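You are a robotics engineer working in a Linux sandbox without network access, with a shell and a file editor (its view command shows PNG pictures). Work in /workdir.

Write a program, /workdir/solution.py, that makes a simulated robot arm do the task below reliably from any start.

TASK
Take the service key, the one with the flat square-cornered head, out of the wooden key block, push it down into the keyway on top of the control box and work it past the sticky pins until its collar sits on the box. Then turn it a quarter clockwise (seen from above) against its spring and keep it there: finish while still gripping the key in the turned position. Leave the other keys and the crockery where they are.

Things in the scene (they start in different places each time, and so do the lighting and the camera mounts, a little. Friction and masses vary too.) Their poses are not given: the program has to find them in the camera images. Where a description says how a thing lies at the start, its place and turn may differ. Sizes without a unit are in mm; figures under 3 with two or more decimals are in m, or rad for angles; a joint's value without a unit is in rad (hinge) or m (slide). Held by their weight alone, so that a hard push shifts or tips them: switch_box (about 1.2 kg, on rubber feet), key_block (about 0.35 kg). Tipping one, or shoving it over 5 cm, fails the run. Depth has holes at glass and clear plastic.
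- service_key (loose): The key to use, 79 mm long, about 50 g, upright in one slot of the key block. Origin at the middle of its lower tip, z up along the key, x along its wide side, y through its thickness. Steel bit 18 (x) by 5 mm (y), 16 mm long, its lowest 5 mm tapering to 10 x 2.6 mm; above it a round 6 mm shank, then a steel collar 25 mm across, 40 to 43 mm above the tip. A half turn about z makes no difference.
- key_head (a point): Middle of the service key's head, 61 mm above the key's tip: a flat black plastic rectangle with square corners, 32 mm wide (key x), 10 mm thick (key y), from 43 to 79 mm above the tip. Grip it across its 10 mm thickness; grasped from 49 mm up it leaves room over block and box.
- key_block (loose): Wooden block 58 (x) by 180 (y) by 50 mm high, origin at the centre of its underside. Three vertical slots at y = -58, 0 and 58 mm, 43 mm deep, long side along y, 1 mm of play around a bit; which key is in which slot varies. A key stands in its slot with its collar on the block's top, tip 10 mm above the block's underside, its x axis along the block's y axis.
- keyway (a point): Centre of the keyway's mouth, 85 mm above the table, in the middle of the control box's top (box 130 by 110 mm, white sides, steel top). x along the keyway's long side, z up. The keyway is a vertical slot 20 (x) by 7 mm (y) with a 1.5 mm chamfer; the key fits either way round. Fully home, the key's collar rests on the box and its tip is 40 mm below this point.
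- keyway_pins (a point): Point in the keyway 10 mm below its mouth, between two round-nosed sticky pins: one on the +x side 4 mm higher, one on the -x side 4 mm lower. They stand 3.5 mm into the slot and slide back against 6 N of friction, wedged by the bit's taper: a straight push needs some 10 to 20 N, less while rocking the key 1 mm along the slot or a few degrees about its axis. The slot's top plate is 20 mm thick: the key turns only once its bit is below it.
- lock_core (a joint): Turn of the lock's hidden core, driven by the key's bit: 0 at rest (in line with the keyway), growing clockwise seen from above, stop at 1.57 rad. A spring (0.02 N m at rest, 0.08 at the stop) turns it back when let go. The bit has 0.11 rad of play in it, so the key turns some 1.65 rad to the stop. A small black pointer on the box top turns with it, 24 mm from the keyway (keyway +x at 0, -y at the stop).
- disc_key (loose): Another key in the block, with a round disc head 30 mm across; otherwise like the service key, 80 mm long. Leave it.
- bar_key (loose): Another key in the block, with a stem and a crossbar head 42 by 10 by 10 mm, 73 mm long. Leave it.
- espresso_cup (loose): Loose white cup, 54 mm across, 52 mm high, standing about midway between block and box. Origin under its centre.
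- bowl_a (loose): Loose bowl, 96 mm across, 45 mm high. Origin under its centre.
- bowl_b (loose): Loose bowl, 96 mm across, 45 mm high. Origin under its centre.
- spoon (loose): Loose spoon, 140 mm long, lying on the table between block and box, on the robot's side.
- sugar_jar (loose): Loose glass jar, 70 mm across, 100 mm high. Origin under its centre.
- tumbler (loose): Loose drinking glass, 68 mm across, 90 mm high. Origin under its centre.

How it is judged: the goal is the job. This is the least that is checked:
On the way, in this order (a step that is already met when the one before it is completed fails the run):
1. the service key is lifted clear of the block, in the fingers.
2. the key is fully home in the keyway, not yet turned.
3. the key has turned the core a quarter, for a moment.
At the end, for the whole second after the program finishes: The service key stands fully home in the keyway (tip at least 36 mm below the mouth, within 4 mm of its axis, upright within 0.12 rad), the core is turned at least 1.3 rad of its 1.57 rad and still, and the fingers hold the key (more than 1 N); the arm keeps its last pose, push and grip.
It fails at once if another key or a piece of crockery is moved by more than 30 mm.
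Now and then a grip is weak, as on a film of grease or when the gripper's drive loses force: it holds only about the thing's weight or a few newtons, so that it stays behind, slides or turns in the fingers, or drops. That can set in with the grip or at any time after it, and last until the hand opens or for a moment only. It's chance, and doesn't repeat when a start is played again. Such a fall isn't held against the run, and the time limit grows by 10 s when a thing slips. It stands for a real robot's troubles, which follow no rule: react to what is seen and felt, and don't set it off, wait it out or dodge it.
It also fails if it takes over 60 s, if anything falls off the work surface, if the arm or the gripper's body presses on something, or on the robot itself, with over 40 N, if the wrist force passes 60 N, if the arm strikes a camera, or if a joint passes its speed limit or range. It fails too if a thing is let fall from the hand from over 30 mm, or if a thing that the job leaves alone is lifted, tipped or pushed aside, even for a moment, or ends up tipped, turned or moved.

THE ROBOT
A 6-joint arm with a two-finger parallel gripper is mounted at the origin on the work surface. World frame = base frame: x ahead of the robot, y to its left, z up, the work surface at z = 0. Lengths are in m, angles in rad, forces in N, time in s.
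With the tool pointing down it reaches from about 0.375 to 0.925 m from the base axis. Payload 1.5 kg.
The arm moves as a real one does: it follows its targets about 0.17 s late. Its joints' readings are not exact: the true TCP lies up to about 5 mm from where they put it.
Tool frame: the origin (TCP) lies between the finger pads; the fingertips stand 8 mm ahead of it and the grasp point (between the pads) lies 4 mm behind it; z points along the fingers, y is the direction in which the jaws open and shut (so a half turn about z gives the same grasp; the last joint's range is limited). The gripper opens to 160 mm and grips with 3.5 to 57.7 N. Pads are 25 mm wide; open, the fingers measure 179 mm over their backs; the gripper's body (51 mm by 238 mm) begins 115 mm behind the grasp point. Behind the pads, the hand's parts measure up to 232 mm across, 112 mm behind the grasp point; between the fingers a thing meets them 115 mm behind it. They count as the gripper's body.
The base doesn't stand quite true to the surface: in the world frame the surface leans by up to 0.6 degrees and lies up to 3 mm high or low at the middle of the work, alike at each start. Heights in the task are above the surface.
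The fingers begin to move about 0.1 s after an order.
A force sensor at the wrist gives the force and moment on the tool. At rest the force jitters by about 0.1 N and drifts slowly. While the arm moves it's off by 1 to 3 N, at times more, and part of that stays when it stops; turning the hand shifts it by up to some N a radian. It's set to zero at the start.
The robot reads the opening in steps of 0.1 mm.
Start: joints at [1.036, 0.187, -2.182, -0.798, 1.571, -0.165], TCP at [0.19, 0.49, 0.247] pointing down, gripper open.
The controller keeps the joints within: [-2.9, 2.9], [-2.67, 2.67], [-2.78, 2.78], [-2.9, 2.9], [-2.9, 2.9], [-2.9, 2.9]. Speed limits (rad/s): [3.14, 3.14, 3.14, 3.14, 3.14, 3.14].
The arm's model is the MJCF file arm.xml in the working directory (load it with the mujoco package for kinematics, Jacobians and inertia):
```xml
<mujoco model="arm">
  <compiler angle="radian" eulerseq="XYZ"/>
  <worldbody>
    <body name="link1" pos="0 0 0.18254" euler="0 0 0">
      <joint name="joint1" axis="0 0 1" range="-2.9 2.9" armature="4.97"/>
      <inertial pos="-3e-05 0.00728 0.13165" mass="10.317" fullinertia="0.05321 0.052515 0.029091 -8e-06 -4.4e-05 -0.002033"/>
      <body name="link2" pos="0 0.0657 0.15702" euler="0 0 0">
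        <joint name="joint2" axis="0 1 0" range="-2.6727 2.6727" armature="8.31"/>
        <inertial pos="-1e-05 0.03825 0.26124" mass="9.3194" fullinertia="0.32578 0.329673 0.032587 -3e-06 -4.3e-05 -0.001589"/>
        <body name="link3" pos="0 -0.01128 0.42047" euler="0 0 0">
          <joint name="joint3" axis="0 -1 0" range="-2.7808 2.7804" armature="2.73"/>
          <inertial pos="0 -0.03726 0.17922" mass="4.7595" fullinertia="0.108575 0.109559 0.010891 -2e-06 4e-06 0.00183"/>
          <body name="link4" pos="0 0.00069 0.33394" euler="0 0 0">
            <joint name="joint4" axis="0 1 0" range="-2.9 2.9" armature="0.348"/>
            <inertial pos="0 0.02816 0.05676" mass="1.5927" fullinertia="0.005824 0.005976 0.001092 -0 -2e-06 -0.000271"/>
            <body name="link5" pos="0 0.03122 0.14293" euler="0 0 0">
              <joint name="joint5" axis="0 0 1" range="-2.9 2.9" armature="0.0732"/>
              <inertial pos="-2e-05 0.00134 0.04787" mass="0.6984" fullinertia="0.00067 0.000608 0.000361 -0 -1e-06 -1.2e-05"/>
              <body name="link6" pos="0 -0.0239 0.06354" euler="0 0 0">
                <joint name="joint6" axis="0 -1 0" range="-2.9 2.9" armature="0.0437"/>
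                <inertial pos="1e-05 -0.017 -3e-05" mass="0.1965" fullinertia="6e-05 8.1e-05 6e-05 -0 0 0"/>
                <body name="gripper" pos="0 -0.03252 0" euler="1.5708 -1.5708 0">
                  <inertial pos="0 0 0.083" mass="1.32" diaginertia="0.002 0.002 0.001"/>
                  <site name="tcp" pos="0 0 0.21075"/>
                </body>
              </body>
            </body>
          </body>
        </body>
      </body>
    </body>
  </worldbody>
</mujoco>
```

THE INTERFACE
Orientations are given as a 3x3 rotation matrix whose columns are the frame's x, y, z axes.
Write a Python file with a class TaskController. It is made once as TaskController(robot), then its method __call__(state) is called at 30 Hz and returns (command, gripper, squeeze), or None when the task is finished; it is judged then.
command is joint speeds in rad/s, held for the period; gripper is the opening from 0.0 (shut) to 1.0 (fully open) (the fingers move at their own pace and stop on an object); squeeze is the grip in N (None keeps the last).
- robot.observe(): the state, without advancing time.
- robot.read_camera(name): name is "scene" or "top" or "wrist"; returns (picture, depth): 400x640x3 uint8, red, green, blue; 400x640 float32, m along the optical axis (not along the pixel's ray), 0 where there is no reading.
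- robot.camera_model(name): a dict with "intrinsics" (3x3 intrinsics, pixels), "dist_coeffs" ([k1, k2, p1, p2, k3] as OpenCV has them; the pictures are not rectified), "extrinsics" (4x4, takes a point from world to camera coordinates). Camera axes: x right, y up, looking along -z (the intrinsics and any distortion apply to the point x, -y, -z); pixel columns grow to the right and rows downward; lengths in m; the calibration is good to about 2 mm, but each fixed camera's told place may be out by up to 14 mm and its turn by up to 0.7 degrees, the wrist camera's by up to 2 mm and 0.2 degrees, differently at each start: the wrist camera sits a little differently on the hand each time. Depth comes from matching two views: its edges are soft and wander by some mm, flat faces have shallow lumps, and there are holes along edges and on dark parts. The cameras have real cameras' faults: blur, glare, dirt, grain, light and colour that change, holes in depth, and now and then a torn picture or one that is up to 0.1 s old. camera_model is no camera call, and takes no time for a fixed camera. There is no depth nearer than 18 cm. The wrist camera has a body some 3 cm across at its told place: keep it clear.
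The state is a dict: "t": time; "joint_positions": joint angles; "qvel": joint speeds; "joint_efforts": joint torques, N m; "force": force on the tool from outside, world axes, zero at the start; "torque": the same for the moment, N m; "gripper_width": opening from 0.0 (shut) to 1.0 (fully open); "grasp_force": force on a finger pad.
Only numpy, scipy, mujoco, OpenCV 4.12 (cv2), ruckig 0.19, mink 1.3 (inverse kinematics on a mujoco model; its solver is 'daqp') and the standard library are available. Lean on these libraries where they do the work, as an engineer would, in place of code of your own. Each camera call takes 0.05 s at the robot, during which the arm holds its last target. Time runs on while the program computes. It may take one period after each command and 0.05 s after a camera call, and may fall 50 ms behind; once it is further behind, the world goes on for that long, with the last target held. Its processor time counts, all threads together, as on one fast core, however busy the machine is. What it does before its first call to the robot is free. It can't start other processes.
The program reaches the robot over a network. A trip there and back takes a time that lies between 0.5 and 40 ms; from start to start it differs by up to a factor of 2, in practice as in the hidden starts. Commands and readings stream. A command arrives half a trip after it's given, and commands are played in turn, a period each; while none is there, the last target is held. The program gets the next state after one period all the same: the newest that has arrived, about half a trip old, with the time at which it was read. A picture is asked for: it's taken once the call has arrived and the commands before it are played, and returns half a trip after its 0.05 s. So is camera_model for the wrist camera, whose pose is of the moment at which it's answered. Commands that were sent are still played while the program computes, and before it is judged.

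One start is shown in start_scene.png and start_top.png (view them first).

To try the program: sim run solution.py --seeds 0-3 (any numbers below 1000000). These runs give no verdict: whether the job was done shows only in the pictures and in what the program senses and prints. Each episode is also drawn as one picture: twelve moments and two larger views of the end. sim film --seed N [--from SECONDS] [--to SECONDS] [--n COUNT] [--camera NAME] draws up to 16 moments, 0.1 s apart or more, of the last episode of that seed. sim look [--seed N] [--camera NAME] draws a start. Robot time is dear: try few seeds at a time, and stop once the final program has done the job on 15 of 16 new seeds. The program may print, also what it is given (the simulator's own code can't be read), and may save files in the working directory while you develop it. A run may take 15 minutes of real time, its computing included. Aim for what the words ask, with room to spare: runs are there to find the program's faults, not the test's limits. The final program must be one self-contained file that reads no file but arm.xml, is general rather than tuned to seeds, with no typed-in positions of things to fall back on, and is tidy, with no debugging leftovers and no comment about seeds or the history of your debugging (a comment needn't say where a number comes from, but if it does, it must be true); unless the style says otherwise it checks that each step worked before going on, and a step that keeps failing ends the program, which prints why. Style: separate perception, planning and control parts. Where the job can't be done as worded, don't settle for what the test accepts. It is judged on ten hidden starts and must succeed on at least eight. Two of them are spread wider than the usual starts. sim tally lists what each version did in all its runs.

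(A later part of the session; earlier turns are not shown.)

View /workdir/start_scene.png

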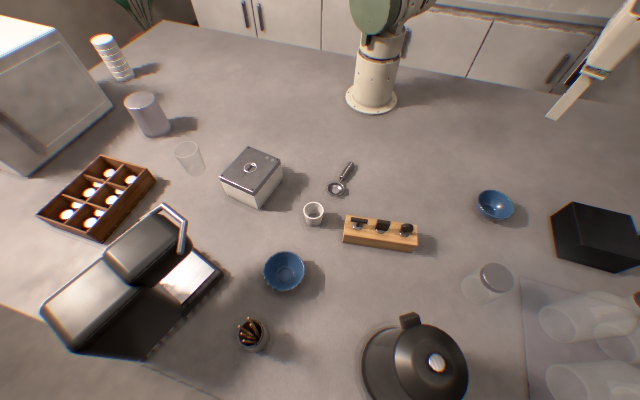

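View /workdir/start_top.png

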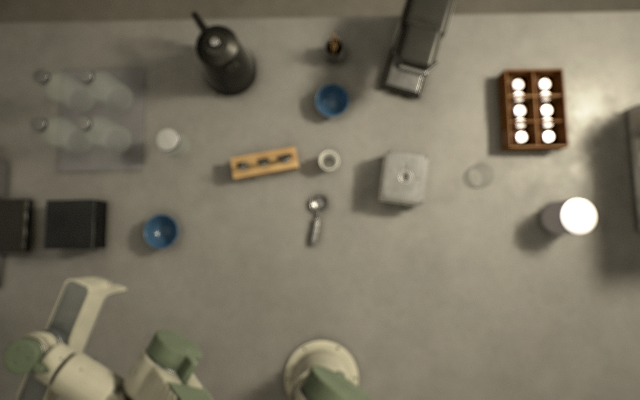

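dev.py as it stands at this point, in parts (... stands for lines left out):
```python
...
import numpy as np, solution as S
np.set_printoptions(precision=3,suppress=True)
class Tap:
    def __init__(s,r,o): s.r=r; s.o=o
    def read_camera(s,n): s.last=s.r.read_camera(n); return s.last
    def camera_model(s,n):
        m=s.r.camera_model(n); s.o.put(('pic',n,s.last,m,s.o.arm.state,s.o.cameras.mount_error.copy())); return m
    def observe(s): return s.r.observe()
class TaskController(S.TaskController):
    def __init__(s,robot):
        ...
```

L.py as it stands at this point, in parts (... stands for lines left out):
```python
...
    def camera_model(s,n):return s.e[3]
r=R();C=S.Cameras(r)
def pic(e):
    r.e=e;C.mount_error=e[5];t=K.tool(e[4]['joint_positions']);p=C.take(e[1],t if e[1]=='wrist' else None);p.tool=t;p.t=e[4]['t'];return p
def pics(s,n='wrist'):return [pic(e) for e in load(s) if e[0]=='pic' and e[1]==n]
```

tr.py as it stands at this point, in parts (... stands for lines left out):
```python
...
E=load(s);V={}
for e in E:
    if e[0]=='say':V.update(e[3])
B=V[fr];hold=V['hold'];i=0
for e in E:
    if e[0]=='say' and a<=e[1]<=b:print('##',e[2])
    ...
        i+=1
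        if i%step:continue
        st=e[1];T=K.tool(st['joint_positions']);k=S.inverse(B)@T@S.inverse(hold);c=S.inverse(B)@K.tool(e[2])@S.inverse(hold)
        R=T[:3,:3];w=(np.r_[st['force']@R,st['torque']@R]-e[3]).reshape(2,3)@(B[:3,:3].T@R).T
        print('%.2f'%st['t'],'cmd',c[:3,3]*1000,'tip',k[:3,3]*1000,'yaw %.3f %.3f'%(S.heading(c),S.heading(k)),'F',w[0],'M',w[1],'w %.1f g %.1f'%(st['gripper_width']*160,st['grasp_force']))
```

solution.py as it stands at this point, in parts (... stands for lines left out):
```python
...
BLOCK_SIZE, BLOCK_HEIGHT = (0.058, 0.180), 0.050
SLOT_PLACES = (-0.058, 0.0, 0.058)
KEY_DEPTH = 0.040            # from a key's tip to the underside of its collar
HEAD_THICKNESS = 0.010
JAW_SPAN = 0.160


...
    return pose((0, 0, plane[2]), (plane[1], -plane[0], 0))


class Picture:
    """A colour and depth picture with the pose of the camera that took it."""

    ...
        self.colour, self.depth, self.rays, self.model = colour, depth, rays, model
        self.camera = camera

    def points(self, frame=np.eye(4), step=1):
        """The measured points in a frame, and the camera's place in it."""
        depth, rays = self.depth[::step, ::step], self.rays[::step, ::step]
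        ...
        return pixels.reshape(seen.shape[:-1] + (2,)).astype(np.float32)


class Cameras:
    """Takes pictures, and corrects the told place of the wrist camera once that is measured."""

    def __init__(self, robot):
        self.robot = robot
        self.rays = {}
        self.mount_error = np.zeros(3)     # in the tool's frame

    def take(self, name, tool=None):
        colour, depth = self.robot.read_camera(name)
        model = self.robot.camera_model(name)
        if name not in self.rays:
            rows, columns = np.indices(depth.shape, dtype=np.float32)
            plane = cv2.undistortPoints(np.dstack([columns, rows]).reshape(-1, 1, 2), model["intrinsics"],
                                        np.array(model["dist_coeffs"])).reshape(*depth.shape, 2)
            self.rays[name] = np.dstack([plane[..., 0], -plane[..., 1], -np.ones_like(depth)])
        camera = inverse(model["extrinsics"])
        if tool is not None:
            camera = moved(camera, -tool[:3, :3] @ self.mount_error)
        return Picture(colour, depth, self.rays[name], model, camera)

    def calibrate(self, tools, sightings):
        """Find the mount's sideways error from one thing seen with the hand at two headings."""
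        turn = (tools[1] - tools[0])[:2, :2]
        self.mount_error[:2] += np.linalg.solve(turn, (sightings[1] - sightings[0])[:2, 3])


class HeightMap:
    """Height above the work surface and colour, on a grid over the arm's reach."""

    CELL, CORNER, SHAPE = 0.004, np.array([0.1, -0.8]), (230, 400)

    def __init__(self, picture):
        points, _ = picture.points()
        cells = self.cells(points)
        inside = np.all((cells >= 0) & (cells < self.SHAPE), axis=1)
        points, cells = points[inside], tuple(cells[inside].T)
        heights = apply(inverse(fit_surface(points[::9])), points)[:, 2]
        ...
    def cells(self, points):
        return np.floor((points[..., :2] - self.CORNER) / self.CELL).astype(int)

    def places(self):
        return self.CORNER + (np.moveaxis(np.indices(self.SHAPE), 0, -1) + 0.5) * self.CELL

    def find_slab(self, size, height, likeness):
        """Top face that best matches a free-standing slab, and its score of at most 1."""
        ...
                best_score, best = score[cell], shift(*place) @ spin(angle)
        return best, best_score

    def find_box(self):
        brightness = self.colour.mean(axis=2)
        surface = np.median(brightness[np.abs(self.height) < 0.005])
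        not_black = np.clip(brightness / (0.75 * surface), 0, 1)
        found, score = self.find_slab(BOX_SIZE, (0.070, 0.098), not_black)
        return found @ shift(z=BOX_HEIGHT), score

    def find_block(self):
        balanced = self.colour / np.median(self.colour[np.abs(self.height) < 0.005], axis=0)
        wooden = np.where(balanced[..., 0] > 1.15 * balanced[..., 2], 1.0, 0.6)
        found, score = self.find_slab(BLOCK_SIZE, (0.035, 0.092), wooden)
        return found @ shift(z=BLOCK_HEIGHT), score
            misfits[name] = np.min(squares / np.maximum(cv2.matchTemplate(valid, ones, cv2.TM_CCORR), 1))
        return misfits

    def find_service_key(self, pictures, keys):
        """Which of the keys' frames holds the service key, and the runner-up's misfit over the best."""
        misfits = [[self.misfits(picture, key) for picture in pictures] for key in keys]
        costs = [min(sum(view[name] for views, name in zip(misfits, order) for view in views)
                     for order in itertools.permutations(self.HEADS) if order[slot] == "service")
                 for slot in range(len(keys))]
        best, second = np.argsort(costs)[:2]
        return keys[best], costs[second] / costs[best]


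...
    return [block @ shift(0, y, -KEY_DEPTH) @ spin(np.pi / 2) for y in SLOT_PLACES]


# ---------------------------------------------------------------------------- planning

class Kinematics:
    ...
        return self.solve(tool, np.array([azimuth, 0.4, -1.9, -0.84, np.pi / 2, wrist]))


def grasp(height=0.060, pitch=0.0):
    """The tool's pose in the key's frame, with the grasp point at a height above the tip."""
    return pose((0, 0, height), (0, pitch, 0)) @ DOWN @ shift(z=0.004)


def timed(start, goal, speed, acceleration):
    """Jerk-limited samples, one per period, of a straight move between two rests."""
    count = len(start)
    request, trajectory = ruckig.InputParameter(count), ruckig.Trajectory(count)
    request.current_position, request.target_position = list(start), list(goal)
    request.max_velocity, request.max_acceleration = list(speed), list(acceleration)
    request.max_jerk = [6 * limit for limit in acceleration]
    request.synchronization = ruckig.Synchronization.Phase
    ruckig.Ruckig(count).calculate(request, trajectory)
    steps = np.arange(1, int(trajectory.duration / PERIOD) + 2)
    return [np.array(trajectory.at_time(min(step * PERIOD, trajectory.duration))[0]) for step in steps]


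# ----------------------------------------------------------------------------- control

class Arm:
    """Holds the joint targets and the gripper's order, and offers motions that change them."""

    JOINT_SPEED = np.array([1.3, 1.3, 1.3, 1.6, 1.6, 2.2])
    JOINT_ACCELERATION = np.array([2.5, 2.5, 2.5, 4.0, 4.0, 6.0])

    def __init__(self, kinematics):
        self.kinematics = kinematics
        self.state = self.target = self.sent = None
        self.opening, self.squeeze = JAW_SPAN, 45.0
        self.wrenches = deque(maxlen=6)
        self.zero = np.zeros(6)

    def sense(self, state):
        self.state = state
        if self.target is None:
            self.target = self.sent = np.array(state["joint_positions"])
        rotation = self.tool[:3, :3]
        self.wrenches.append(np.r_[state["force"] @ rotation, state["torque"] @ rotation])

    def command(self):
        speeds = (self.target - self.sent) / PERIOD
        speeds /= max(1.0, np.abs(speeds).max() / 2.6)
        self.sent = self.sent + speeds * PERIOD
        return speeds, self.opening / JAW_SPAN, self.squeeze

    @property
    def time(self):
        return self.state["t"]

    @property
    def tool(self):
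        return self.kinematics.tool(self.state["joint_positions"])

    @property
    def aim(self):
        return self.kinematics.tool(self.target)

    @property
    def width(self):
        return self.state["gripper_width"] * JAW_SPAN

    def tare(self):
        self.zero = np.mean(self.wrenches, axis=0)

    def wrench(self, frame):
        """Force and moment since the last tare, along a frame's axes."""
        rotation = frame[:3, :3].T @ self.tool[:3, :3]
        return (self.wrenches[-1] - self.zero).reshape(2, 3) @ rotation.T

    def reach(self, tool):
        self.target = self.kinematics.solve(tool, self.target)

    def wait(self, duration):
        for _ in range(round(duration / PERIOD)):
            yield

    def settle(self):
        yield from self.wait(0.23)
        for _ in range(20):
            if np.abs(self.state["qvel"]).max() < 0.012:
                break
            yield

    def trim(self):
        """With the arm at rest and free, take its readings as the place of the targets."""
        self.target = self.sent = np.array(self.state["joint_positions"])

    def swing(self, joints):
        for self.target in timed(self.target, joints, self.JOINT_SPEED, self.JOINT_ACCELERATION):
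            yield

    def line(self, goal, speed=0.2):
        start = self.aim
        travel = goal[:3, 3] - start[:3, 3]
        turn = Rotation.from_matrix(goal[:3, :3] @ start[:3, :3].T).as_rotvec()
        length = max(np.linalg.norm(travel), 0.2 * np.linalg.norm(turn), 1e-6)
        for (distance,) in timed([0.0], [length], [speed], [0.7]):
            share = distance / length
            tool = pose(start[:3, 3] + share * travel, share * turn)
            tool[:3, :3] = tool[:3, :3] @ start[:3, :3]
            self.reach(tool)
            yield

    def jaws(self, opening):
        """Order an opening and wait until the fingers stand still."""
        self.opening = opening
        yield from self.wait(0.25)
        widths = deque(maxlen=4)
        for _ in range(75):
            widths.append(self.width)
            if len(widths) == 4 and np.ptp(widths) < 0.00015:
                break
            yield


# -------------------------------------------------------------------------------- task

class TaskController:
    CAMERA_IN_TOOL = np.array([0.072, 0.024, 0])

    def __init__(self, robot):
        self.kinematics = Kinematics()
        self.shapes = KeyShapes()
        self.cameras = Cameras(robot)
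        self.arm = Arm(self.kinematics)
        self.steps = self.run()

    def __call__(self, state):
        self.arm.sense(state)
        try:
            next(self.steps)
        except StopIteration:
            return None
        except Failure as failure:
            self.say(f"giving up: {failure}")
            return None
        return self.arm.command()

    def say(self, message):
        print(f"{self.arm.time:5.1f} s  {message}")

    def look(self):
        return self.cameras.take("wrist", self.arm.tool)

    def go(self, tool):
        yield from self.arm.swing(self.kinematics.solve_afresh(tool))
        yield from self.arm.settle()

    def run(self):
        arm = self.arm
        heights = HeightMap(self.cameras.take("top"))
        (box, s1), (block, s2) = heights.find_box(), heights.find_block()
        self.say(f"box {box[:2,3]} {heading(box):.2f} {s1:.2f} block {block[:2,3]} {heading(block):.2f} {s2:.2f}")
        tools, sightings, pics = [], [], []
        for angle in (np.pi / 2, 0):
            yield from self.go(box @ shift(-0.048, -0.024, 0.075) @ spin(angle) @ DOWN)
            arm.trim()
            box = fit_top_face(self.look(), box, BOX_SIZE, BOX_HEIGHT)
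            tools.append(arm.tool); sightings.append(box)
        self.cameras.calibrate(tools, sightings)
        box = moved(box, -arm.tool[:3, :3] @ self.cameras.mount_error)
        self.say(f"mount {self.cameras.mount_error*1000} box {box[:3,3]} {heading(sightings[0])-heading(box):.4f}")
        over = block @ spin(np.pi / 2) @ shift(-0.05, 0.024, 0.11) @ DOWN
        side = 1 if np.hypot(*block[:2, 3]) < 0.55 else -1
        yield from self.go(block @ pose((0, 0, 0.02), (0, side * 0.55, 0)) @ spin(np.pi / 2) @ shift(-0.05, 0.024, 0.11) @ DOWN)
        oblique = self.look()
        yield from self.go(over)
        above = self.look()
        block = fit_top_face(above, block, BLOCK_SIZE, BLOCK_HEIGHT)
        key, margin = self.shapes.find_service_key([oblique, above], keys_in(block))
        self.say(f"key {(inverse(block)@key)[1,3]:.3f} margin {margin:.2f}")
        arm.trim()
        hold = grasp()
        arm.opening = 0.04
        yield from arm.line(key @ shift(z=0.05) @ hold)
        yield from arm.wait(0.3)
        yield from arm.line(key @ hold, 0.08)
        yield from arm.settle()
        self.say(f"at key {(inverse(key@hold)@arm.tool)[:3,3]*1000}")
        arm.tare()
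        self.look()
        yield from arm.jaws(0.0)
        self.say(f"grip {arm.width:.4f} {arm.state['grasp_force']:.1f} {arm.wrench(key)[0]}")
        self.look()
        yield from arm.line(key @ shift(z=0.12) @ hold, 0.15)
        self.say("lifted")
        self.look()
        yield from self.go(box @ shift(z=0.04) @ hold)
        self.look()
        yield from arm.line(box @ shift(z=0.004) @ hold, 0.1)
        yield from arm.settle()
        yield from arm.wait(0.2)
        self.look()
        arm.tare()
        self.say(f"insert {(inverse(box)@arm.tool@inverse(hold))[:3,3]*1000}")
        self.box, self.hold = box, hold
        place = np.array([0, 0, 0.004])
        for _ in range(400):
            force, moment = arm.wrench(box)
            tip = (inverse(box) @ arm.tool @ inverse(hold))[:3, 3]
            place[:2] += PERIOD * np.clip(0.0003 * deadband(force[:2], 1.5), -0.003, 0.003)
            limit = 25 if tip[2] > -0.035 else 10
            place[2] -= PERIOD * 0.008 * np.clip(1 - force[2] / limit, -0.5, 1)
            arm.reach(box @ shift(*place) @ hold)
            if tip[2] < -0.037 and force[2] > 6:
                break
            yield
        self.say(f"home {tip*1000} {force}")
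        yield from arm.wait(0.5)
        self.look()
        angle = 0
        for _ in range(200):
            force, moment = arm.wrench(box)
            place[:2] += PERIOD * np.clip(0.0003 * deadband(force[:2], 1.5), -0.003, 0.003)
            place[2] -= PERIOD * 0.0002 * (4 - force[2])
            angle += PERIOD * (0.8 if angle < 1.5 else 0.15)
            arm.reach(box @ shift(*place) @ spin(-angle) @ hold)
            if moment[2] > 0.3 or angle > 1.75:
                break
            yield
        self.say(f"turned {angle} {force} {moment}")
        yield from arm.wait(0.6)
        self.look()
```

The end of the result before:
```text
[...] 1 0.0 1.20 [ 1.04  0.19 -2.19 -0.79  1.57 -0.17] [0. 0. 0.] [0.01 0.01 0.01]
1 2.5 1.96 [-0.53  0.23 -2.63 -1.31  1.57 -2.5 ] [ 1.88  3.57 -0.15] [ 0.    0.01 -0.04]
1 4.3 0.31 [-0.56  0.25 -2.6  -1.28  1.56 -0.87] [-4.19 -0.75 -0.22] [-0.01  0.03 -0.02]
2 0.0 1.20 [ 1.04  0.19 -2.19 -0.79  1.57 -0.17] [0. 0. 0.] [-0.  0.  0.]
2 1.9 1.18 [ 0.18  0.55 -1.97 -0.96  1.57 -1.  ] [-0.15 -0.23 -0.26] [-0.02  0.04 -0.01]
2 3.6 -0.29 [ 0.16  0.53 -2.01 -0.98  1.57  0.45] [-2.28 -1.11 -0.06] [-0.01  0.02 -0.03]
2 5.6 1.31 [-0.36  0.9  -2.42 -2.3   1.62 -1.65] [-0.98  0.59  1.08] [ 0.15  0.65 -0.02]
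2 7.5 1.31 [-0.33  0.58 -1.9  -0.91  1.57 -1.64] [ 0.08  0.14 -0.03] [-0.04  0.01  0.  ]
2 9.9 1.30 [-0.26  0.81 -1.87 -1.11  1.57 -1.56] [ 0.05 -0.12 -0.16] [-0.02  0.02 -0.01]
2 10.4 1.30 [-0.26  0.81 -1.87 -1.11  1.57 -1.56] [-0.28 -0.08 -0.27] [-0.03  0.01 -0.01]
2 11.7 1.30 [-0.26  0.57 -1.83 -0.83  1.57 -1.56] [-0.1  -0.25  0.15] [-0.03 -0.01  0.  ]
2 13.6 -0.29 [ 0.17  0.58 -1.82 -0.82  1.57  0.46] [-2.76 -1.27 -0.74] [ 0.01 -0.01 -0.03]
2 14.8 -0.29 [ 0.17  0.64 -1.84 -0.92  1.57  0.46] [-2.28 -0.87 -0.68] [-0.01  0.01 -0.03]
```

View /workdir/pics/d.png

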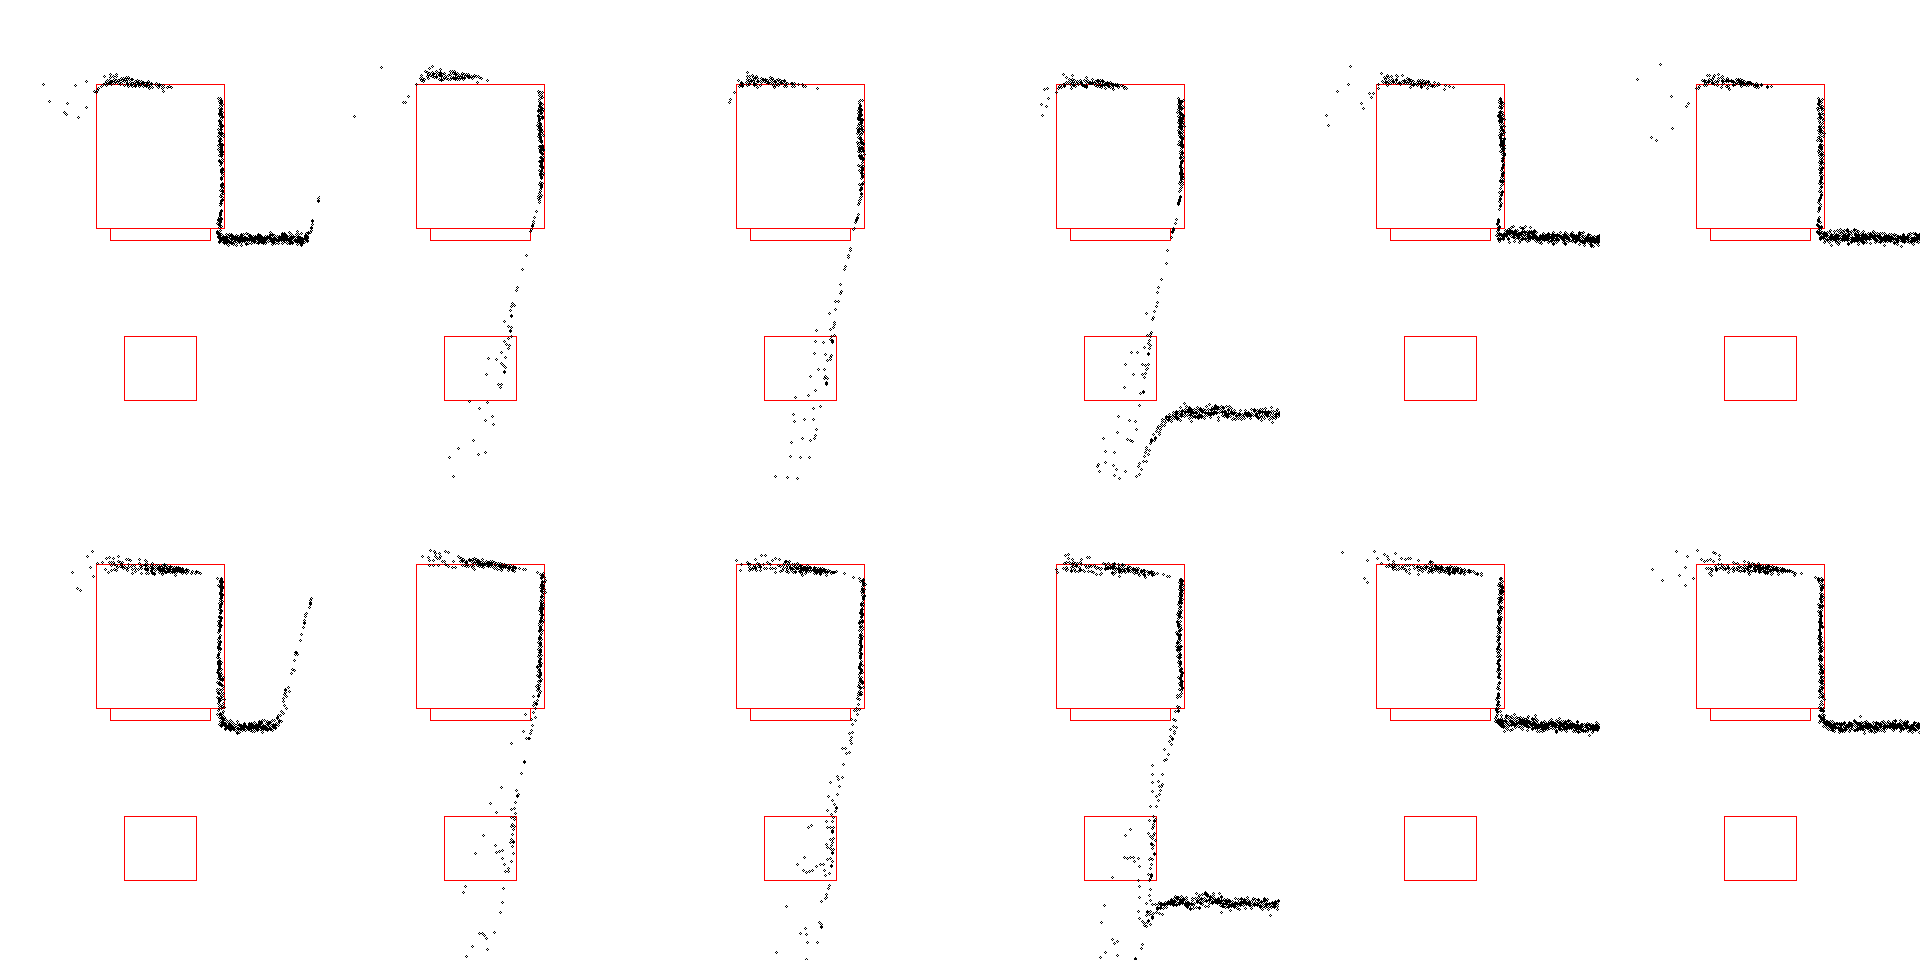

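```bash
cd /workdir; python - <<'E'
s=open('solution.py').read()

a=s.index('class Picture:');b=s.index('    def points(self, frame')
s=s[:a]+'''@dataclass
class Picture:
    """A colour and depth picture with the poses of the camera and, for the wrist's, the tool."""

    colour: np.ndarray
    depth: np.ndarray
    rays: np.ndarray
    model: dict
    camera: np.ndarray
    tool: np.ndarray = None

'''+s[b:]

a=s.index('class Cameras:');b=s.index('class HeightMap:')
s=s[:a]+'''class Cameras:
    """Takes pictures, and corrects the told place of the wrist camera once that is measured."""

    def __init__(self, robot):
        self.robot = robot
        self.rays = {}
        self.told_mount = self.mount = None     # the wrist camera in the tool's frame

    def learn_mount(self, tool):
        """To be called with the arm at rest."""
        self.told_mount = self.mount = inverse(self.robot.camera_model("wrist")["extrinsics"] @ tool)

    def take(self, name):
        colour, depth = self.robot.read_camera(name)
        model = self.robot.camera_model(name)
        if name not in self.rays:
            rows, columns = np.indices(depth.shape, dtype=np.float32)
            plane = cv2.undistortPoints(np.dstack([columns, rows]).reshape(-1, 1, 2), model["intrinsics"],
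                                        np.array(model["dist_coeffs"])).reshape(*depth.shape, 2)
            self.rays[name] = np.dstack([plane[..., 0], -plane[..., 1], -np.ones_like(depth)])
        picture = Picture(colour, depth, self.rays[name], model, inverse(model["extrinsics"]))
        if name == "wrist":
            picture.tool = picture.camera @ inverse(self.told_mount)
            picture.camera = picture.tool @ self.mount
        return picture

    def calibrate(self, tools, sightings):
        """Correct the mount sideways from one thing seen at two headings; returns the thing's pose."""
        error = np.linalg.solve((tools[1] - tools[0])[:2, :2], (sightings[1] - sightings[0])[:2, 3])
        if np.linalg.norm(error) > 0.006:
            raise Failure("two views of the box disagree")
        self.mount = shift(*-error) @ self.mount
        return moved(sightings[1], -tools[1][:3, :2] @ error)


'''+s[b:]

s=s.replace('''    def places(self):
        return self.CORNER + (np.moveaxis(np.indices(self.SHAPE), 0, -1) + 0.5) * self.CELL
''','''    def peaks(self, lowest):
        """Points on top of everything taller than a height."""
        cells = np.argwhere(self.height > lowest)
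        return np.c_[self.CORNER + (cells + 0.5) * self.CELL, self.height[tuple(cells.T)]]
''')
s=s.replace('''    def find_box(self):
''','''    def find_box(self):
        """Top face of the control box, which unlike other boxes of its size is not black."""
''').replace('''    def find_block(self):
''','''    def find_block(self):
        """Top face of the key block."""
''')
s=s.replace('''    def find_service_key(self, pictures, keys):
        """Which of the keys' frames holds the service key, and the runner-up's misfit over the best."""''','''    def find_service_key(self, pictures, keys):
        """Index of the frame that holds the service key, and the runner-up's misfit over the best."""''').replace("return keys[best], costs","return best, costs")

a=s.index('# ---------------------------------------------------------------------------- planning')
s=s[:a]+'''def fit_head(picture, guess, floor):
    """Pose of the key that is between the fingers, from the top and edge of its head.

    The pads leave it free to slide and turn in their plane only, so those three are fitted,
    staying with the guess in whatever the picture does not show.  Points up to the top face
    `floor` are left out.  Returns None if no head is there.
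    """
    head = guess @ shift(z=HEAD_HEIGHT)
    points, eye = picture.points(head)
    points = points[np.all(np.abs(points) < (0.04, 0.003, 0.055), axis=1)]
    points = points[apply(inverse(floor) @ head, points)[:, 2] > 0.005][:, ::2]
    if len(points) < 40:
        return None

    def distances(slides, tilt, places):
        cos, sin = np.cos(tilt), np.sin(tilt)
        x, z = np.moveaxis(places - slides[..., None, :], -1, 0)
        return np.stack([x * cos - z * sin, x * sin + z * cos])

    def gaps(slides, tilt, places):
        """Distance of each place from the nearest face of the head that the camera can see."""
        x, z = distances(slides, tilt, places)
        edge = np.sign(distances(slides, tilt, eye[None, ::2])[0]) * HEAD_SIZE[0] / 2
        return np.minimum(np.hypot(x - edge, deadband(z, HEAD_SIZE[1] / 2)),
                          np.hypot(deadband(x, HEAD_SIZE[0] / 2), z - HEAD_SIZE[1] / 2))

    sample = points[::max(1, len(points) // 80)]
    slides = np.mgrid[-0.012:0.0121:0.002, -0.032:0.0181:0.002].reshape(2, -1).T
    tilts = np.arange(-0.6, 0.61, 0.1)
    costs = np.array([np.minimum(gaps(slides, tilt, sample) / 0.003, 1).mean(axis=1) + 0.05 * abs(tilt)
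                      + 2 * np.linalg.norm(slides, axis=1) for tilt in tilts])
    tilt, slide = np.unravel_index(costs.argmin(), costs.shape)
    fit = least_squares(lambda fit: np.r_[gaps(fit[:2], fit[2], points), fit * (0.3, 0.3, 0.01)],
                        np.r_[slides[slide], tilts[tilt]], loss="cauchy", f_scale=0.0007,
                        x_scale=(1, 1, 50), max_nfev=15).x
    if np.sum(gaps(fit[:2], fit[2], points) < 0.0015) < max(40, 0.4 * len(points)):
        return None
    return head @ pose((fit[0], 0, fit[1]), (0, fit[2], 0)) @ shift(z=-HEAD_HEIGHT)


def pointer_angle(picture, box):
    """The core's turn, read from the pointer on the box's top; None if it is not plainly seen."""
    angles = np.arange(-0.3, 1.95, 0.015)
    radii = np.linspace(0.022, 0.026, 5)[:, None]
    places = np.dstack([radii * np.cos(angles), -radii * np.sin(angles), np.full((5, len(angles)), 0.001)])
    pixels = picture.pixels(apply(box, places))
    brightness = cv2.remap(picture.colour, pixels, None, cv2.INTER_LINEAR).mean(axis=(0, 2))
    depth = cv2.remap(picture.depth, pixels, None, cv2.INTER_NEAREST)
    expected = -apply(inverse(picture.camera) @ box, places)[..., 2]
    in_view = np.mean(np.abs(depth - expected) < 0.004, axis=0) > 0.5
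    brightness = ndimage.uniform_filter1d(brightness, 5)
    beside = np.minimum(np.roll(brightness, 12), np.roll(brightness, -12))
    contrast = (1 - brightness / np.maximum(beside, 1)) * (np.roll(in_view, 12) & np.roll(in_view, -12))
    best = 12 + contrast[12:-12].argmax()
    return angles[best] if contrast[best] > 0.2 else None


'''+s[a:]
s=s.replace("HEAD_THICKNESS = 0.010\n","HEAD_HEIGHT, HEAD_SIZE, HEAD_THICKNESS = 0.061, (0.032, 0.036), 0.010\nQUARTER = np.pi / 2\n")

a=s.index('def grasp(');b=s.index('def timed(')
s=s[:a]+'''def grasp(height=0.060, pitch=0.0):
    """The tool's pose in the key's frame, with the grasp point at a height above the tip."""
    return pose((0, 0, height), (0, pitch, 0)) @ DOWN @ shift(z=0.004)


class Planner:
    """Chooses poses and routes that the arm can reach and that keep the hand off things."""

    MARGIN = 0.015
    CARRY_HEIGHT = 0.125       # of the key's tip over the surface
    FULL_TURN = 1.76           # hand's turn that is sure to bring the core to its stop
    GRASPS = [(0.060, 0.0), (0.070, 0.0), (0.066, 0.3), (0.066, -0.3), (0.070, 0.55), (0.070, -0.55)]

    def __init__(self, kinematics, mount):
        self.kinematics = kinematics
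        self.camera_place = mount[:3, 3]
        self.body = [((0, 0, -0.166), (0.026, 0.119, 0.05)), (self.camera_place, (0.018, 0.018, 0.018))]
        self.obstacles = np.zeros((0, 3))

    def set_obstacles(self, peaks, tool):
        """Take a height map's peaks as obstacles, less the arm itself, which has its tool at a pose."""
        reach = tool[:2, 3]
        along = np.clip(peaks[:, :2] @ reach / (reach @ reach), 0, 1.15)
        self.obstacles = peaks[np.linalg.norm(peaks[:, :2] - along[:, None] * reach, axis=1) > 0.19]

    def parts(self, opening, carrying=False):
        """Middles and half sizes, in the tool's frame, of boxes around the whole hand."""
        fingers = [((0, side * (opening / 2 + 0.008), -0.054), (0.014, 0.010, 0.062)) for side in (-1, 1)]
        return self.body + fingers + [((0, 0, 0.02), (0.016, 0.013, 0.04))] * carrying

    def clearance(self, tool, parts):
        near = self.obstacles[np.linalg.norm(self.obstacles[:, :2] - tool[:2, 3], axis=1) < 0.25]
        least = 0.1
        for middle, half in parts:
            points = near.copy()
            points[:, 2] = np.minimum(points[:, 2], apply(tool, middle)[2])
            outside = np.abs(apply(inverse(tool), points) - middle) - half
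            least = np.min(outside.max(axis=1), initial=least)
        return least

    def reachable(self, tool):
        if min(np.linalg.norm(apply(tool, (0, 0, z))[:2]) for z in (0, -0.24)) < 0.35:
            return False
        try:
            self.kinematics.solve_afresh(tool)
        except Failure:
            return False
        return True

    def choose(self, options, parts, purpose):
        """The first of (result, tool poses) that is reachable with room to spare, else the roomiest."""
        best, most = None, 0.0
        for result, tools in options:
            room = min(self.clearance(tool, parts) for tool in tools)
            if room > most and all(self.reachable(tool) for tool in tools):
                best, most = result, room
                if room >= self.MARGIN:
                    break
        if best is None:
            raise Failure(f"the hand has no room to {purpose}")
        return best

    def lookout(self, target, heights):
        """Tool pose that has the wrist camera nearly on a frame's z axis, either way round."""
        x, y, _ = self.camera_place
        tools = [target @ spin(turn) @ shift(0.02 - x, y, height) @ DOWN
                 for height in heights for turn in self.ways_round(target)]
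        return self.choose(((tool, [tool]) for tool in tools), self.parts(JAW_SPAN), "look")

    def ways_round(self, frame):
        """A frame's two half turns, the one that asks less of the last joint first."""
        azimuth = np.arctan2(frame[1, 3], frame[0, 3])
        return (0, np.pi) if np.cos(heading(frame) - azimuth - 0.4) > 0 else (np.pi, 0)

    def box_lookouts(self, box):
        """Two tool poses at one place, a quarter turn apart, both with the camera over the box."""
        x, y, _ = self.camera_place
        options = [[box @ shift(-share * (x + y) / 2, -share * (x - y) / 2, height) @ spin(turn) @ DOWN
                    for turn in (QUARTER, 0)] for share in (1, 0.5, 0) for height in (0.075, 0.12)]
        return self.choose(((tools, tools) for tools in options), self.parts(JAW_SPAN), "look at the box")

    def side_lookouts(self, block):
        """Tool poses from which the heads of the keys show their broad sides."""
        outward = 1 if np.linalg.norm(block[:2, 3]) < 0.6 else -1
        for lean in outward * np.array([0.55, -0.55, 0.35, -0.35]):
            try:
                yield self.lookout(block @ pose((0, 0, 0.02), (0, lean, 0)) @ spin(QUARTER), (0.11, 0.15))
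            except Failure:
                continue

    def turning(self, box, hold):
        home = box @ shift(z=-KEY_DEPTH)
        return [home @ spin(-angle) @ hold for angle in np.linspace(0, self.FULL_TURN, 7)]

    def plan_grasp(self, key, box):
        """The key's frame, either way round, and a grasp that suits both taking and turning it."""
        holds = [grasp(*choice) for choice in self.GRASPS]
        options = (((key @ spin(turn), hold), [key @ spin(turn) @ hold] + self.turning(box, hold))
                   for hold in holds for turn in self.ways_round(key))
        return self.choose(options, self.body, "take and turn the key")

    def route(self, joints, goal, parts):
        """Joint waypoints to a tool pose, going over whatever is in the way."""
        start, end = self.kinematics.tool(joints), self.kinematics.solve_afresh(goal)
        needed = min(self.MARGIN, self.clearance(start, parts), self.clearance(goal, parts)) - 0.003
        for rise in (0, 0.03, 0.07, 0.12):
            over = [self.kinematics.solve(moved(tool, (0, 0, rise)), seed)
                    for tool, seed in ((start, joints), (goal, end))]
            if all(self.clearance(self.kinematics.tool(between), parts) >= needed
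                   for between in np.linspace(*over, 14)[1:-1]):
                return over + [end] if rise else [end]
        raise Failure("no clear route")


'''+s[b:]

a=s.index('# ----------------------------------------------------------------------------- control')
s=s[:a]+'''# ----------------------------------------------------------------------------- control

class Arm:
    """Holds the joint targets and the gripper's order, and offers motions that change them."""

    JOINT_SPEED = np.array([1.3, 1.3, 1.3, 1.6, 1.6, 2.2])
    JOINT_ACCELERATION = np.array([2.5, 2.5, 2.5, 4.0, 4.0, 6.0])
    SQUEEZE = 45.0
    SENSOR_IN_TOOL = (0, 0, -0.21)
    FORCE_LIMIT = 42.0

    def __init__(self, kinematics):
        self.kinematics = kinematics
        self.state = self.tool = self.target = self.sent = None
        self.opening = JAW_SPAN
        self.wrenches = deque(maxlen=5)
        self.zero = np.zeros((2, 3))
        self.trims = 0

    def sense(self, state):
        self.state = state
        self.tool = self.kinematics.tool(state["joint_positions"])
        self.wrenches.append(np.array([state["force"], state["torque"]]))
        if self.target is None:
            self.target = self.sent = np.array(state["joint_positions"])
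        if np.linalg.norm(state["force"]) > self.FORCE_LIMIT:
            raise Failure("the wrist force is too high")

    def command(self):
        speeds = (self.target - self.sent) / PERIOD
        speeds /= max(1.0, np.abs(speeds).max() / 2.6)
        self.sent = self.sent + speeds * PERIOD
        return speeds, self.opening / JAW_SPAN, self.SQUEEZE

    @property
    def time(self):
        return self.state["t"]

    @property
    def aim(self):
        return self.kinematics.tool(self.target)

    @property
    def width(self):
        return self.state["gripper_width"] * JAW_SPAN

    def holds(self, thickness):
        """Whether the fingers press firmly on something of a thickness."""
        return abs(self.width - thickness) < 0.0015 and self.state["grasp_force"] > 0.5 * self.SQUEEZE

    def tare(self):
        self.zero = np.mean(self.wrenches, axis=0)

    def contact(self, frame):
        """Force on the tool at a frame's origin and moment about its z, along its axes, since the tare.

        The sideways force comes from the moments, which drift far less as the hand turns.
        """
        force, moment = (self.wrenches[-1] - self.zero) @ frame[:3, :3]
        lever = -apply(inverse(frame) @ self.tool, self.SENSOR_IN_TOOL)
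        force[0] = (moment[1] + lever[0] * force[2]) / lever[2]
        force[1] = (lever[1] * force[2] - moment[0]) / lever[2]
        return force, moment[2] - np.cross(lever, force)[2]

    def reach(self, tool):
        self.target = self.kinematics.solve(tool, self.target)

    def wait(self, duration):
        for _ in range(round(duration / PERIOD)):
            yield

    def settle(self):
        yield from self.wait(0.23)
        for _ in range(20):
            if np.abs(self.state["qvel"]).max() < 0.012:
                break
            yield

    def trim(self):
        """Speeds only move the arm's own targets, so learn where those lie from its readings at rest."""
        self.trims += 1
        self.target = self.sent = self.sent + (self.state["joint_positions"] - self.sent) / self.trims

    def swing(self, joints):
        for target in timed(self.target, joints, self.JOINT_SPEED, self.JOINT_ACCELERATION):
            self.target = target
            yield

    def line(self, goal, speed=0.2):
        start = self.aim
        travel = goal[:3, 3] - start[:3, 3]
        turn = Rotation.from_matrix(goal[:3, :3] @ start[:3, :3].T).as_rotvec()
        length = max(np.linalg.norm(travel), 0.2 * np.linalg.norm(turn), 1e-6)
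        for (distance,) in timed([0.0], [length], [speed], [0.7]):
            share = distance / length
            tool = pose(start[:3, 3] + share * travel, share * turn)
            tool[:3, :3] = tool[:3, :3] @ start[:3, :3]
            self.reach(tool)
            yield

    def place(self, goal, speed=0.1):
        """Move in a line, then take out what the joints' friction leaves of the way."""
        yield from self.line(goal, speed)
        yield from self.settle()
        error = goal[:3, 3] - self.tool[:3, 3]
        if 0.0008 < np.linalg.norm(error) < 0.005:
            yield from self.line(moved(goal, error))
            yield from self.settle()

    def jaws(self, opening):
        """Order an opening and wait until the fingers stand still."""
        self.opening = opening
        yield from self.wait(0.25)
        widths = deque(maxlen=4)
        for _ in range(75):
            widths.append(self.width)
            if len(widths) == 4 and np.ptp(widths) < 0.00015:
                break
            yield


class Keyway:
    """Motions of the held key in the keyway, yielding to the forces that it meets."""

    SIDEWAYS_GIVE = 0.0007     # m/s per N
    HOLD_DOWN = 4.0

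    def __init__(self, arm, box):
        self.arm, self.box = arm, box

    def tip(self, hold):
        return (inverse(self.box) @ self.arm.tool @ inverse(hold))[:3, 3]

    def give(self, force):
        return PERIOD * np.clip(self.SIDEWAYS_GIVE * deadband(force[:2], 0.7), -0.004, 0.004)

    def push(self, hold):
        """Push the key down, rocking it on the pins, until it stops or the hand has gone far enough."""
        arm = self.arm
        aim = inverse(self.box) @ arm.aim @ inverse(hold)
        depths = deque(maxlen=24)
        rocking = 0.0
        for step in range(round(9 / PERIOD)):
            depth = -self.tip(hold)[2]
            depths.append(depth)
            force, _ = arm.contact(self.box @ shift(z=-min(depth, 0.015)))
            on_pins = 0.003 < depth < 0.035
            speed, limit = (0.013, 28.0) if on_pins else (0.007, 14.0)
            stalled = len(depths) == depths.maxlen and np.ptp(depths) < 0.0004
            stopped = force[2] > 9 and (depth > 0.036 or depth < 0.002)
            if stalled or stopped or depth > 0.056 or arm.width < HEAD_THICKNESS / 2:
                break
            rocking += 0.15 * (0.04 * (on_pins and force[2] > 7) - rocking)
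            aim[:2, 3] += self.give(force)
            aim[2, 3] -= PERIOD * speed * np.clip(1 - force[2] / limit, -1, 1)
            arm.reach(self.box @ aim @ spin(rocking * np.sin(10 * step * PERIOD)) @ hold)
            yield
        arm.reach(self.box @ aim @ hold)
        yield from self.ease(hold)

    def ease(self, hold, duration=0.45):
        """Let the forces die down to a light push."""
        for _ in range(round(duration / PERIOD)):
            self.step(hold, 0.0)
            yield

    def step(self, hold, turn):
        """One period of turning clockwise while keeping the collar down; returns the resisting moment."""
        force, moment = self.arm.contact(self.box)
        rise = PERIOD * np.clip(0.0003 * (force[2] - self.HOLD_DOWN), -0.001, 0.004)
        aim = shift(*self.give(force), rise) @ inverse(self.box) @ self.arm.aim @ inverse(hold)
        aim[:3, :3] = spin(-turn)[:3, :3] @ aim[:3, :3]
        self.arm.reach(self.box @ aim @ hold)
        return moment

    def angle(self, hold):
        return -heading(inverse(self.box) @ self.arm.aim @ inverse(hold))

    def turn(self, hold, full_turn):
        """Turn to the stop; returns False if the key is blocked or the grip gives way before it."""
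        speed, moments = 0.0, deque(maxlen=4)
        while (angle := self.angle(hold)) < full_turn:
            speed = min(speed + 3 * PERIOD, np.clip(3 * (1.66 - angle), 0.2, 0.9))
            moments.append(self.step(hold, speed * PERIOD))
            if not self.arm.holds(HEAD_THICKNESS):
                return False
            if np.mean(moments) > 0.35:
                return angle > 1.6
            yield
        return True

    def turn_back(self, hold):
        speed = 0.0
        while (angle := self.angle(hold)) > 0.005:
            speed = min(speed + 3 * PERIOD, np.clip(5 * angle, 0.1, 1.1))
            self.step(hold, -speed * PERIOD)
            yield
        yield from self.arm.settle()


# -------------------------------------------------------------------------------- task

class Dropped(Exception):
    """The key has left the fingers."""


class TaskController:
    GRIP_OPENING = 0.036
    TRIES = 4

    def __init__(self, robot):
        self.kinematics = Kinematics()
        self.shapes = KeyShapes()
        self.cameras = Cameras(robot)
        self.arm = Arm(self.kinematics)
        self.planner = self.box = self.block = self.slot = None
        self.hold = None       # the tool's pose in the frame of the held key
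        self.steps = self.run()

    def __call__(self, state):
        try:
            self.arm.sense(state)
            next(self.steps)
        except StopIteration:
            return None
        except Failure as failure:
            self.say(f"giving up: {failure}")
            return None
        return self.arm.command()

    def say(self, message):
        print(f"{self.arm.time:5.1f} s  {message}")

    def run(self):
        yield from self.survey()
        key = keys_in(self.block)[self.slot]
        for _ in range(self.TRIES):
            try:
                planned = yield from self.take(key)
                yield from self.insert()
                yield from self.turn(planned)
                return
            except Dropped:
                self.say("the key has left the fingers")
                key = yield from self.find_again()
        raise Failure("the key keeps slipping out of the fingers")

    # Looking

    def go(self, tool, carrying=False):
        parts = self.planner.parts(max(self.arm.width, self.arm.opening), carrying)
        for joints in self.planner.route(self.arm.target, tool, parts):
            yield from self.arm.swing(joints)
        yield from self.arm.settle()
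        self.arm.trim()

    def measure_top(self, guess, size, height):
        """A slab's top face from two wrist pictures that agree, and the later of the pictures."""
        fits, reason = [], "its pictures disagree"
        for attempt in range(5):
            picture = self.cameras.take("wrist")
            try:
                start = fits[-1] if fits else guess @ spin(QUARTER * (attempt == 2))
                fit = fit_top_face(picture, start, size, height)
            except Failure as failure:
                reason = str(failure)
                continue
            for earlier in fits:
                change = inverse(earlier) @ fit
                if np.linalg.norm(change[:3, 3]) < 0.0015 and abs(heading(change)) < 0.025:
                    mean = earlier @ shift(*change[:3, 3] / 2) @ spin(heading(change) / 2)
                    return mean @ spin(np.pi * (mean[0, 0] < 0)), picture
            fits.append(fit)
        raise Failure(reason)

    def survey(self):
        """Find the box and the block with a fixed camera, then measure them with the wrist's."""
        start = self.arm.tool
        self.cameras.learn_mount(start)
        self.planner = Planner(self.kinematics, self.cameras.mount)
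        maps = {"top": HeightMap(self.cameras.take("top"))}
        self.planner.set_obstacles(maps["top"].peaks(0.06), start)
        for name, find, inspect in (("control box", HeightMap.find_box, self.inspect_box),
                                    ("key block", HeightMap.find_block, self.inspect_block)):
            for camera in ("top", "scene"):
                if camera not in maps:
                    maps[camera] = HeightMap(self.cameras.take(camera))
                guess, score = find(maps[camera])
                try:
                    if score < 0.45:
                        raise Failure("nothing looks like it")
                    found = yield from inspect(guess)
                except Failure as failure:
                    self.say(f"{name}, by the {camera} camera: {failure}")
                    continue
                if camera == "top" and find is HeightMap.find_box:
                    self.planner.obstacles[:, :2] += (found - guess)[:2, 3]
                self.say(f"{name} at {np.round(found[:2, 3], 3)}, heading {heading(found):.2f}")
                break
            else:
                raise Failure(f"the {name} was not found")

    def inspect_box(self, box):
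        tools, sightings = [], []
        for view in range(2):
            yield from self.go(self.planner.box_lookouts(box)[view])
            box, picture = self.measure_top(box, BOX_SIZE, BOX_HEIGHT)
            tools.append(picture.tool)
            sightings.append(box)
        self.box = self.cameras.calibrate(tools, sightings)
        return self.box

    def inspect_block(self, block):
        pictures = []
        for lookout in self.planner.side_lookouts(block):
            yield from self.go(lookout)
            pictures.append(self.cameras.take("wrist"))
            pictures.append((yield from self.look_at_block(block)))
            block = self.block
            self.slot, margin = self.shapes.find_service_key(pictures, keys_in(block))
            if margin > 1.35:
                self.say(f"service key in slot {self.slot + 1}, fitting {margin:.1f} times as well as elsewhere")
                return block
        raise Failure("the keys cannot be told apart")

    def look_at_block(self, block):
        yield from self.go(self.planner.lookout(block @ spin(QUARTER), (0.11, 0.15)))
        self.block, picture = self.measure_top(block, BLOCK_SIZE, BLOCK_HEIGHT)
        return picture

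    def check_hold(self, floor):
        """Look at the held key and follow it if it has slipped; returns whether it had."""
        if self.arm.width < HEAD_THICKNESS / 2:
            raise Dropped
        for _ in range(3):
            picture = self.cameras.take("wrist")
            key = fit_head(picture, picture.tool @ inverse(self.hold), floor)
            if key is None:
                continue
            hold = inverse(key) @ picture.tool
            slid, turned = slip_between(self.hold, hold)
            if slid < 0.0035 and turned < 0.09:
                return False
            self.say(f"the key has slid {1000 * slid:.0f} mm and turned {turned:.2f} rad in the fingers")
            self.hold = hold
            return True
        self.say("the key's head is not plainly seen")
        return False

    # Handling

    def carrying(self, motion):
        """Run a motion, but stop if the fingers close on nothing."""
        for _ in motion:
            if self.arm.width < HEAD_THICKNESS / 2:
                yield from self.arm.brake()
                raise Dropped
            yield

    def grip(self, key, hold):
        """Close the fingers on a standing key, afresh if they were closed."""
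        for _ in range(self.TRIES):
            if abs(self.arm.width - self.GRIP_OPENING) > 0.003:
                yield from self.arm.jaws(self.GRIP_OPENING)
            yield from self.arm.place(key @ hold)
            self.arm.tare()
            yield from self.arm.jaws(0.0)
            if self.arm.holds(HEAD_THICKNESS):
                self.hold = hold
                return
            self.say(f"poor grip: {1000 * self.arm.width:.1f} mm, {self.arm.state['grasp_force']:.0f} N")
        raise Failure("the fingers get no firm grip on the key")

    def take(self, key):
        """Draw the key out of the block; returns the grasp that was planned for it."""
        arm = self.arm
        key, planned = self.planner.plan_grasp(key, self.box)
        arm.opening = self.GRIP_OPENING
        yield from self.go(key @ shift(z=0.055) @ planned)
        for _ in range(self.TRIES):
            yield from self.grip(key, planned)
            yield from arm.line(key @ shift(z=0.018) @ planned)
            yield from arm.wait(0.25)
            if arm.holds(HEAD_THICKNESS) and not self.check_hold(self.block):
                break
            self.say("the key does not follow the hand: gripping it again")
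            yield from arm.line(key @ shift(z=0.003) @ self.hold)
        else:
            raise Failure("the key does not come out of the block")
        yield from self.carrying(arm.line(key @ shift(z=self.planner.CARRY_HEIGHT - 0.01) @ planned, 0.25))
        self.say("key taken")
        return planned

    def insert(self):
        arm, keyway = self.arm, Keyway(self.arm, self.box)
        above = self.box @ shift(z=self.planner.CARRY_HEIGHT - BOX_HEIGHT)
        yield from self.carrying(self.go(above @ self.hold, carrying=True))
        self.check_hold(self.box)
        for offset in ((0, 0), (0, 0), (0.005, 0), (-0.005, 0), (0, 0.003), (0, -0.003)):
            if keyway.tip(self.hold)[2] > -0.004:
                yield from self.carrying(arm.line(self.box @ shift(*offset, 0.004) @ self.hold, 0.08))
                yield from self.carrying(arm.settle())
                arm.tare()
            yield from keyway.push(self.hold)
            self.check_hold(self.box)
            depth = -keyway.tip(self.hold)[2]
            if depth > KEY_DEPTH - 0.0035:
                self.say(f"key home, {1000 * depth:.1f} mm deep by the hand's reckoning")
                return
            self.say(f"the key has stopped {1000 * depth:.0f} mm deep")
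        raise Failure("the key does not go home")

    def turn(self, planned):
        arm, keyway = self.arm, Keyway(self.arm, self.box)
        home = self.box @ shift(z=-KEY_DEPTH)
        slid, turned = slip_between(planned, self.hold)
        sound = (arm.holds(HEAD_THICKNESS) and slid < 0.004 and turned < 0.1
                 and keyway.tip(self.hold)[2] > -KEY_DEPTH - 0.0035)
        for _ in range(self.TRIES):
            if not sound:
                self.say("gripping the key afresh")
                yield from self.grip(home, planned)
                yield from keyway.push(planned)
            if (yield from keyway.turn(planned, self.planner.FULL_TURN)):
                yield from keyway.ease(planned, 0.3)
                yield from arm.settle()
                if self.is_turned(keyway):
                    return
            self.say(f"the turn has failed at {keyway.angle(planned):.2f} rad")
            yield from keyway.turn_back(planned)
            sound = False
        raise Failure("the key does not turn")

    def is_turned(self, keyway):
        self.check_hold(self.box)
        for _ in range(2):
            core = pointer_angle(self.cameras.take("wrist"), self.box)
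            if core is not None and core > 1.45:
                break
        depth = -keyway.tip(self.hold)[2]
        pointer = "not in sight" if core is None else f"at {core:.2f} rad"
        self.say(f"key turned {keyway.angle(self.hold):.2f} rad, {1000 * depth:.1f} mm deep; pointer {pointer}")
        return self.arm.holds(HEAD_THICKNESS) and depth > KEY_DEPTH - 0.0035 and (core is None or core > 1.45)

    def find_again(self):
        yield from self.arm.wait(0.5)
        for n in ("top","scene","wrist"): self.cameras.take(n)
        raise Failure("dropped")
'''
s=s.replace('''    def swing(self, joints):''','''    def brake(self):
        speeds = np.array(self.state["qvel"])
        for share in np.linspace(1, 0, 8):
            self.target = self.sent + share * speeds * PERIOD
            yield

    def swing(self, joints):''')
s=s.replace('''class Planner:''','''def slip_between(hold, other):
    """How far the key's head has slid and turned from one hold to another."""
    change = shift(z=-HEAD_HEIGHT) @ hold @ inverse(other) @ shift(z=HEAD_HEIGHT)
    return np.linalg.norm(change[:3, 3]), Rotation.from_matrix(change[:3, :3]).magnitude()


class Planner:''')
open('solution.py','w').write(s)

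d=open('dev.py').read()
d=d.replace("s.o.put(('pic',n,s.last,m,s.o.arm.state,s.o.cameras.mount_error.copy())); return m","\n        if s.last is not None: s.o.put(('pic',n,s.last,m,s.o.arm.state,(s.o.cameras.told_mount,s.o.cameras.mount)))\n        s.last=None; return m").replace("s.r=r; s.o=o","s.r=r; s.o=o; s.last=None").replace("camera_model(n); \n","camera_model(n)\n")
open('dev.py','w').write(d)
l=open('L.py').read()
a=l.index("    r.e=e;C.mount");b=l.index("def pics")
l=l[:a]+'''    r.e=e
    if isinstance(e[5],tuple):C.told_mount,C.mount=e[5]
    else:
        if e[1]=='top':return None
        if C.told_mount is None:C.learn_mount(K.tool(e[4]['joint_positions']))
        C.mount=S.shift(*-e[5])@C.told_mount
    p=C.take(e[1]);p.t=e[4]['t'];return p
'''+l[b:]
open('L.py','w').write(l)
t=open('tr.py').read()
t=t.replace("R=T[:3,:3];w=(np.r_[st['force']@R,st['torque']@R]-e[3]).reshape(2,3)@(B[:3,:3].T@R).T","w=(np.array([st['force'],st['torque']])-e[3])@B[:3,:3]").replace("hold=V['hold']","hold=S.grasp()")
open('tr.py','w').write(t)
E
cat > a9.py <<'E'
from L import *
import time
for s in '02':
    E=load(s);B=[e[3]['box'] for e in E if e[0]=='say' and 'box' in e[3]][0];P=pics(s)
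    for i,p in enumerate(P):
        if i>=4:
            fl=B if i>=7 else p.tool@S.inverse(S.grasp())@S.shift(z=.04 if i<6 else -.05)
            o=[]
            for pert in (np.eye(4),S.pose((.003,0,.012),(0,.1,0))):
                t=time.process_time();g=p.tool@S.inverse(S.grasp());k=S.fit_head(p,g@pert,fl);t=time.process_time()-t
                d=S.shift(z=-.061)@S.inverse(g)@k@S.shift(z=.061);o+=[d[:3,3]*1000,round(d[0,2],3),round(t,2)]
            print(s,i,*o)
        if i in(0,1,7,8,9,10):print('   ptr',S.pointer_angle(p,B))
E
python a9.py
```

```text
   ptr 0.04500000000000032
   ptr 0.015000000000000291
0 4 [ 0.  0. -0.] -0.0 0.15 [-0.54  0.   -0.37] 0.007 0.22
0 5 [-0.  0.  0.] -0.0 0.21 [-0.63  0.    0.23] -0.004 0.22
0 6 [-0. -0.  0.] -0.0 0.21 [-0.76  0.    0.17] 0.002 0.23
0 7 [-0.  0. -0.] -0.0 0.22 [-0.89  0.    0.41] 0.003 0.26
   ptr -0.014999999999999736
0 8 [-0.  0. -0.] -0.0 0.16 [-0.68  0.    0.12] 0.01 0.29
   ptr 2.7755575615628914e-16
0 9 [-0. -0.  0.] -0.0 0.21 [-0.55  0.    0.36] 0.002 0.18
   ptr 2.7755575615628914e-16
0 10 [-0. -0.  0.] -0.0 0.2 [-0.79  0.    0.31] 0.006 0.19
   ptr 1.5600000000000016
   ptr None
   ptr 0.015000000000000291
2 4 [-0.91  0.   -2.23] 0.006 0.21 [-0.91  0.   -2.23] 0.007 0.22
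2 5 [-1.01 -0.   -1.21] 0.024 0.22 [-1.01  0.   -1.21] 0.024 0.22
2 6 [-0.8  0.  -1.2] 0.046 0.21 [-0.8 -0.  -1.2] 0.046 0.21
2 7 [-0.81 -0.   -1.21] 0.044 0.22 [-0.81 -0.   -1.2 ] 0.044 0.19
   ptr -0.02999999999999975
2 8 [-0.95 -0.   -1.28] 0.025 0.27 [-0.94  0.   -1.28] 0.025 0.24
   ptr -0.02999999999999975
2 9 [-1.12  0.   -1.21] 0.033 0.26 [-1.12 -0.   -1.21] 0.033 0.26
   ptr -0.04499999999999976
2 10 [-0.66  0.   -1.22] 0.004 0.22 [-0.66  0.   -1.22] 0.004 0.21
   ptr 1.6050000000000015
```

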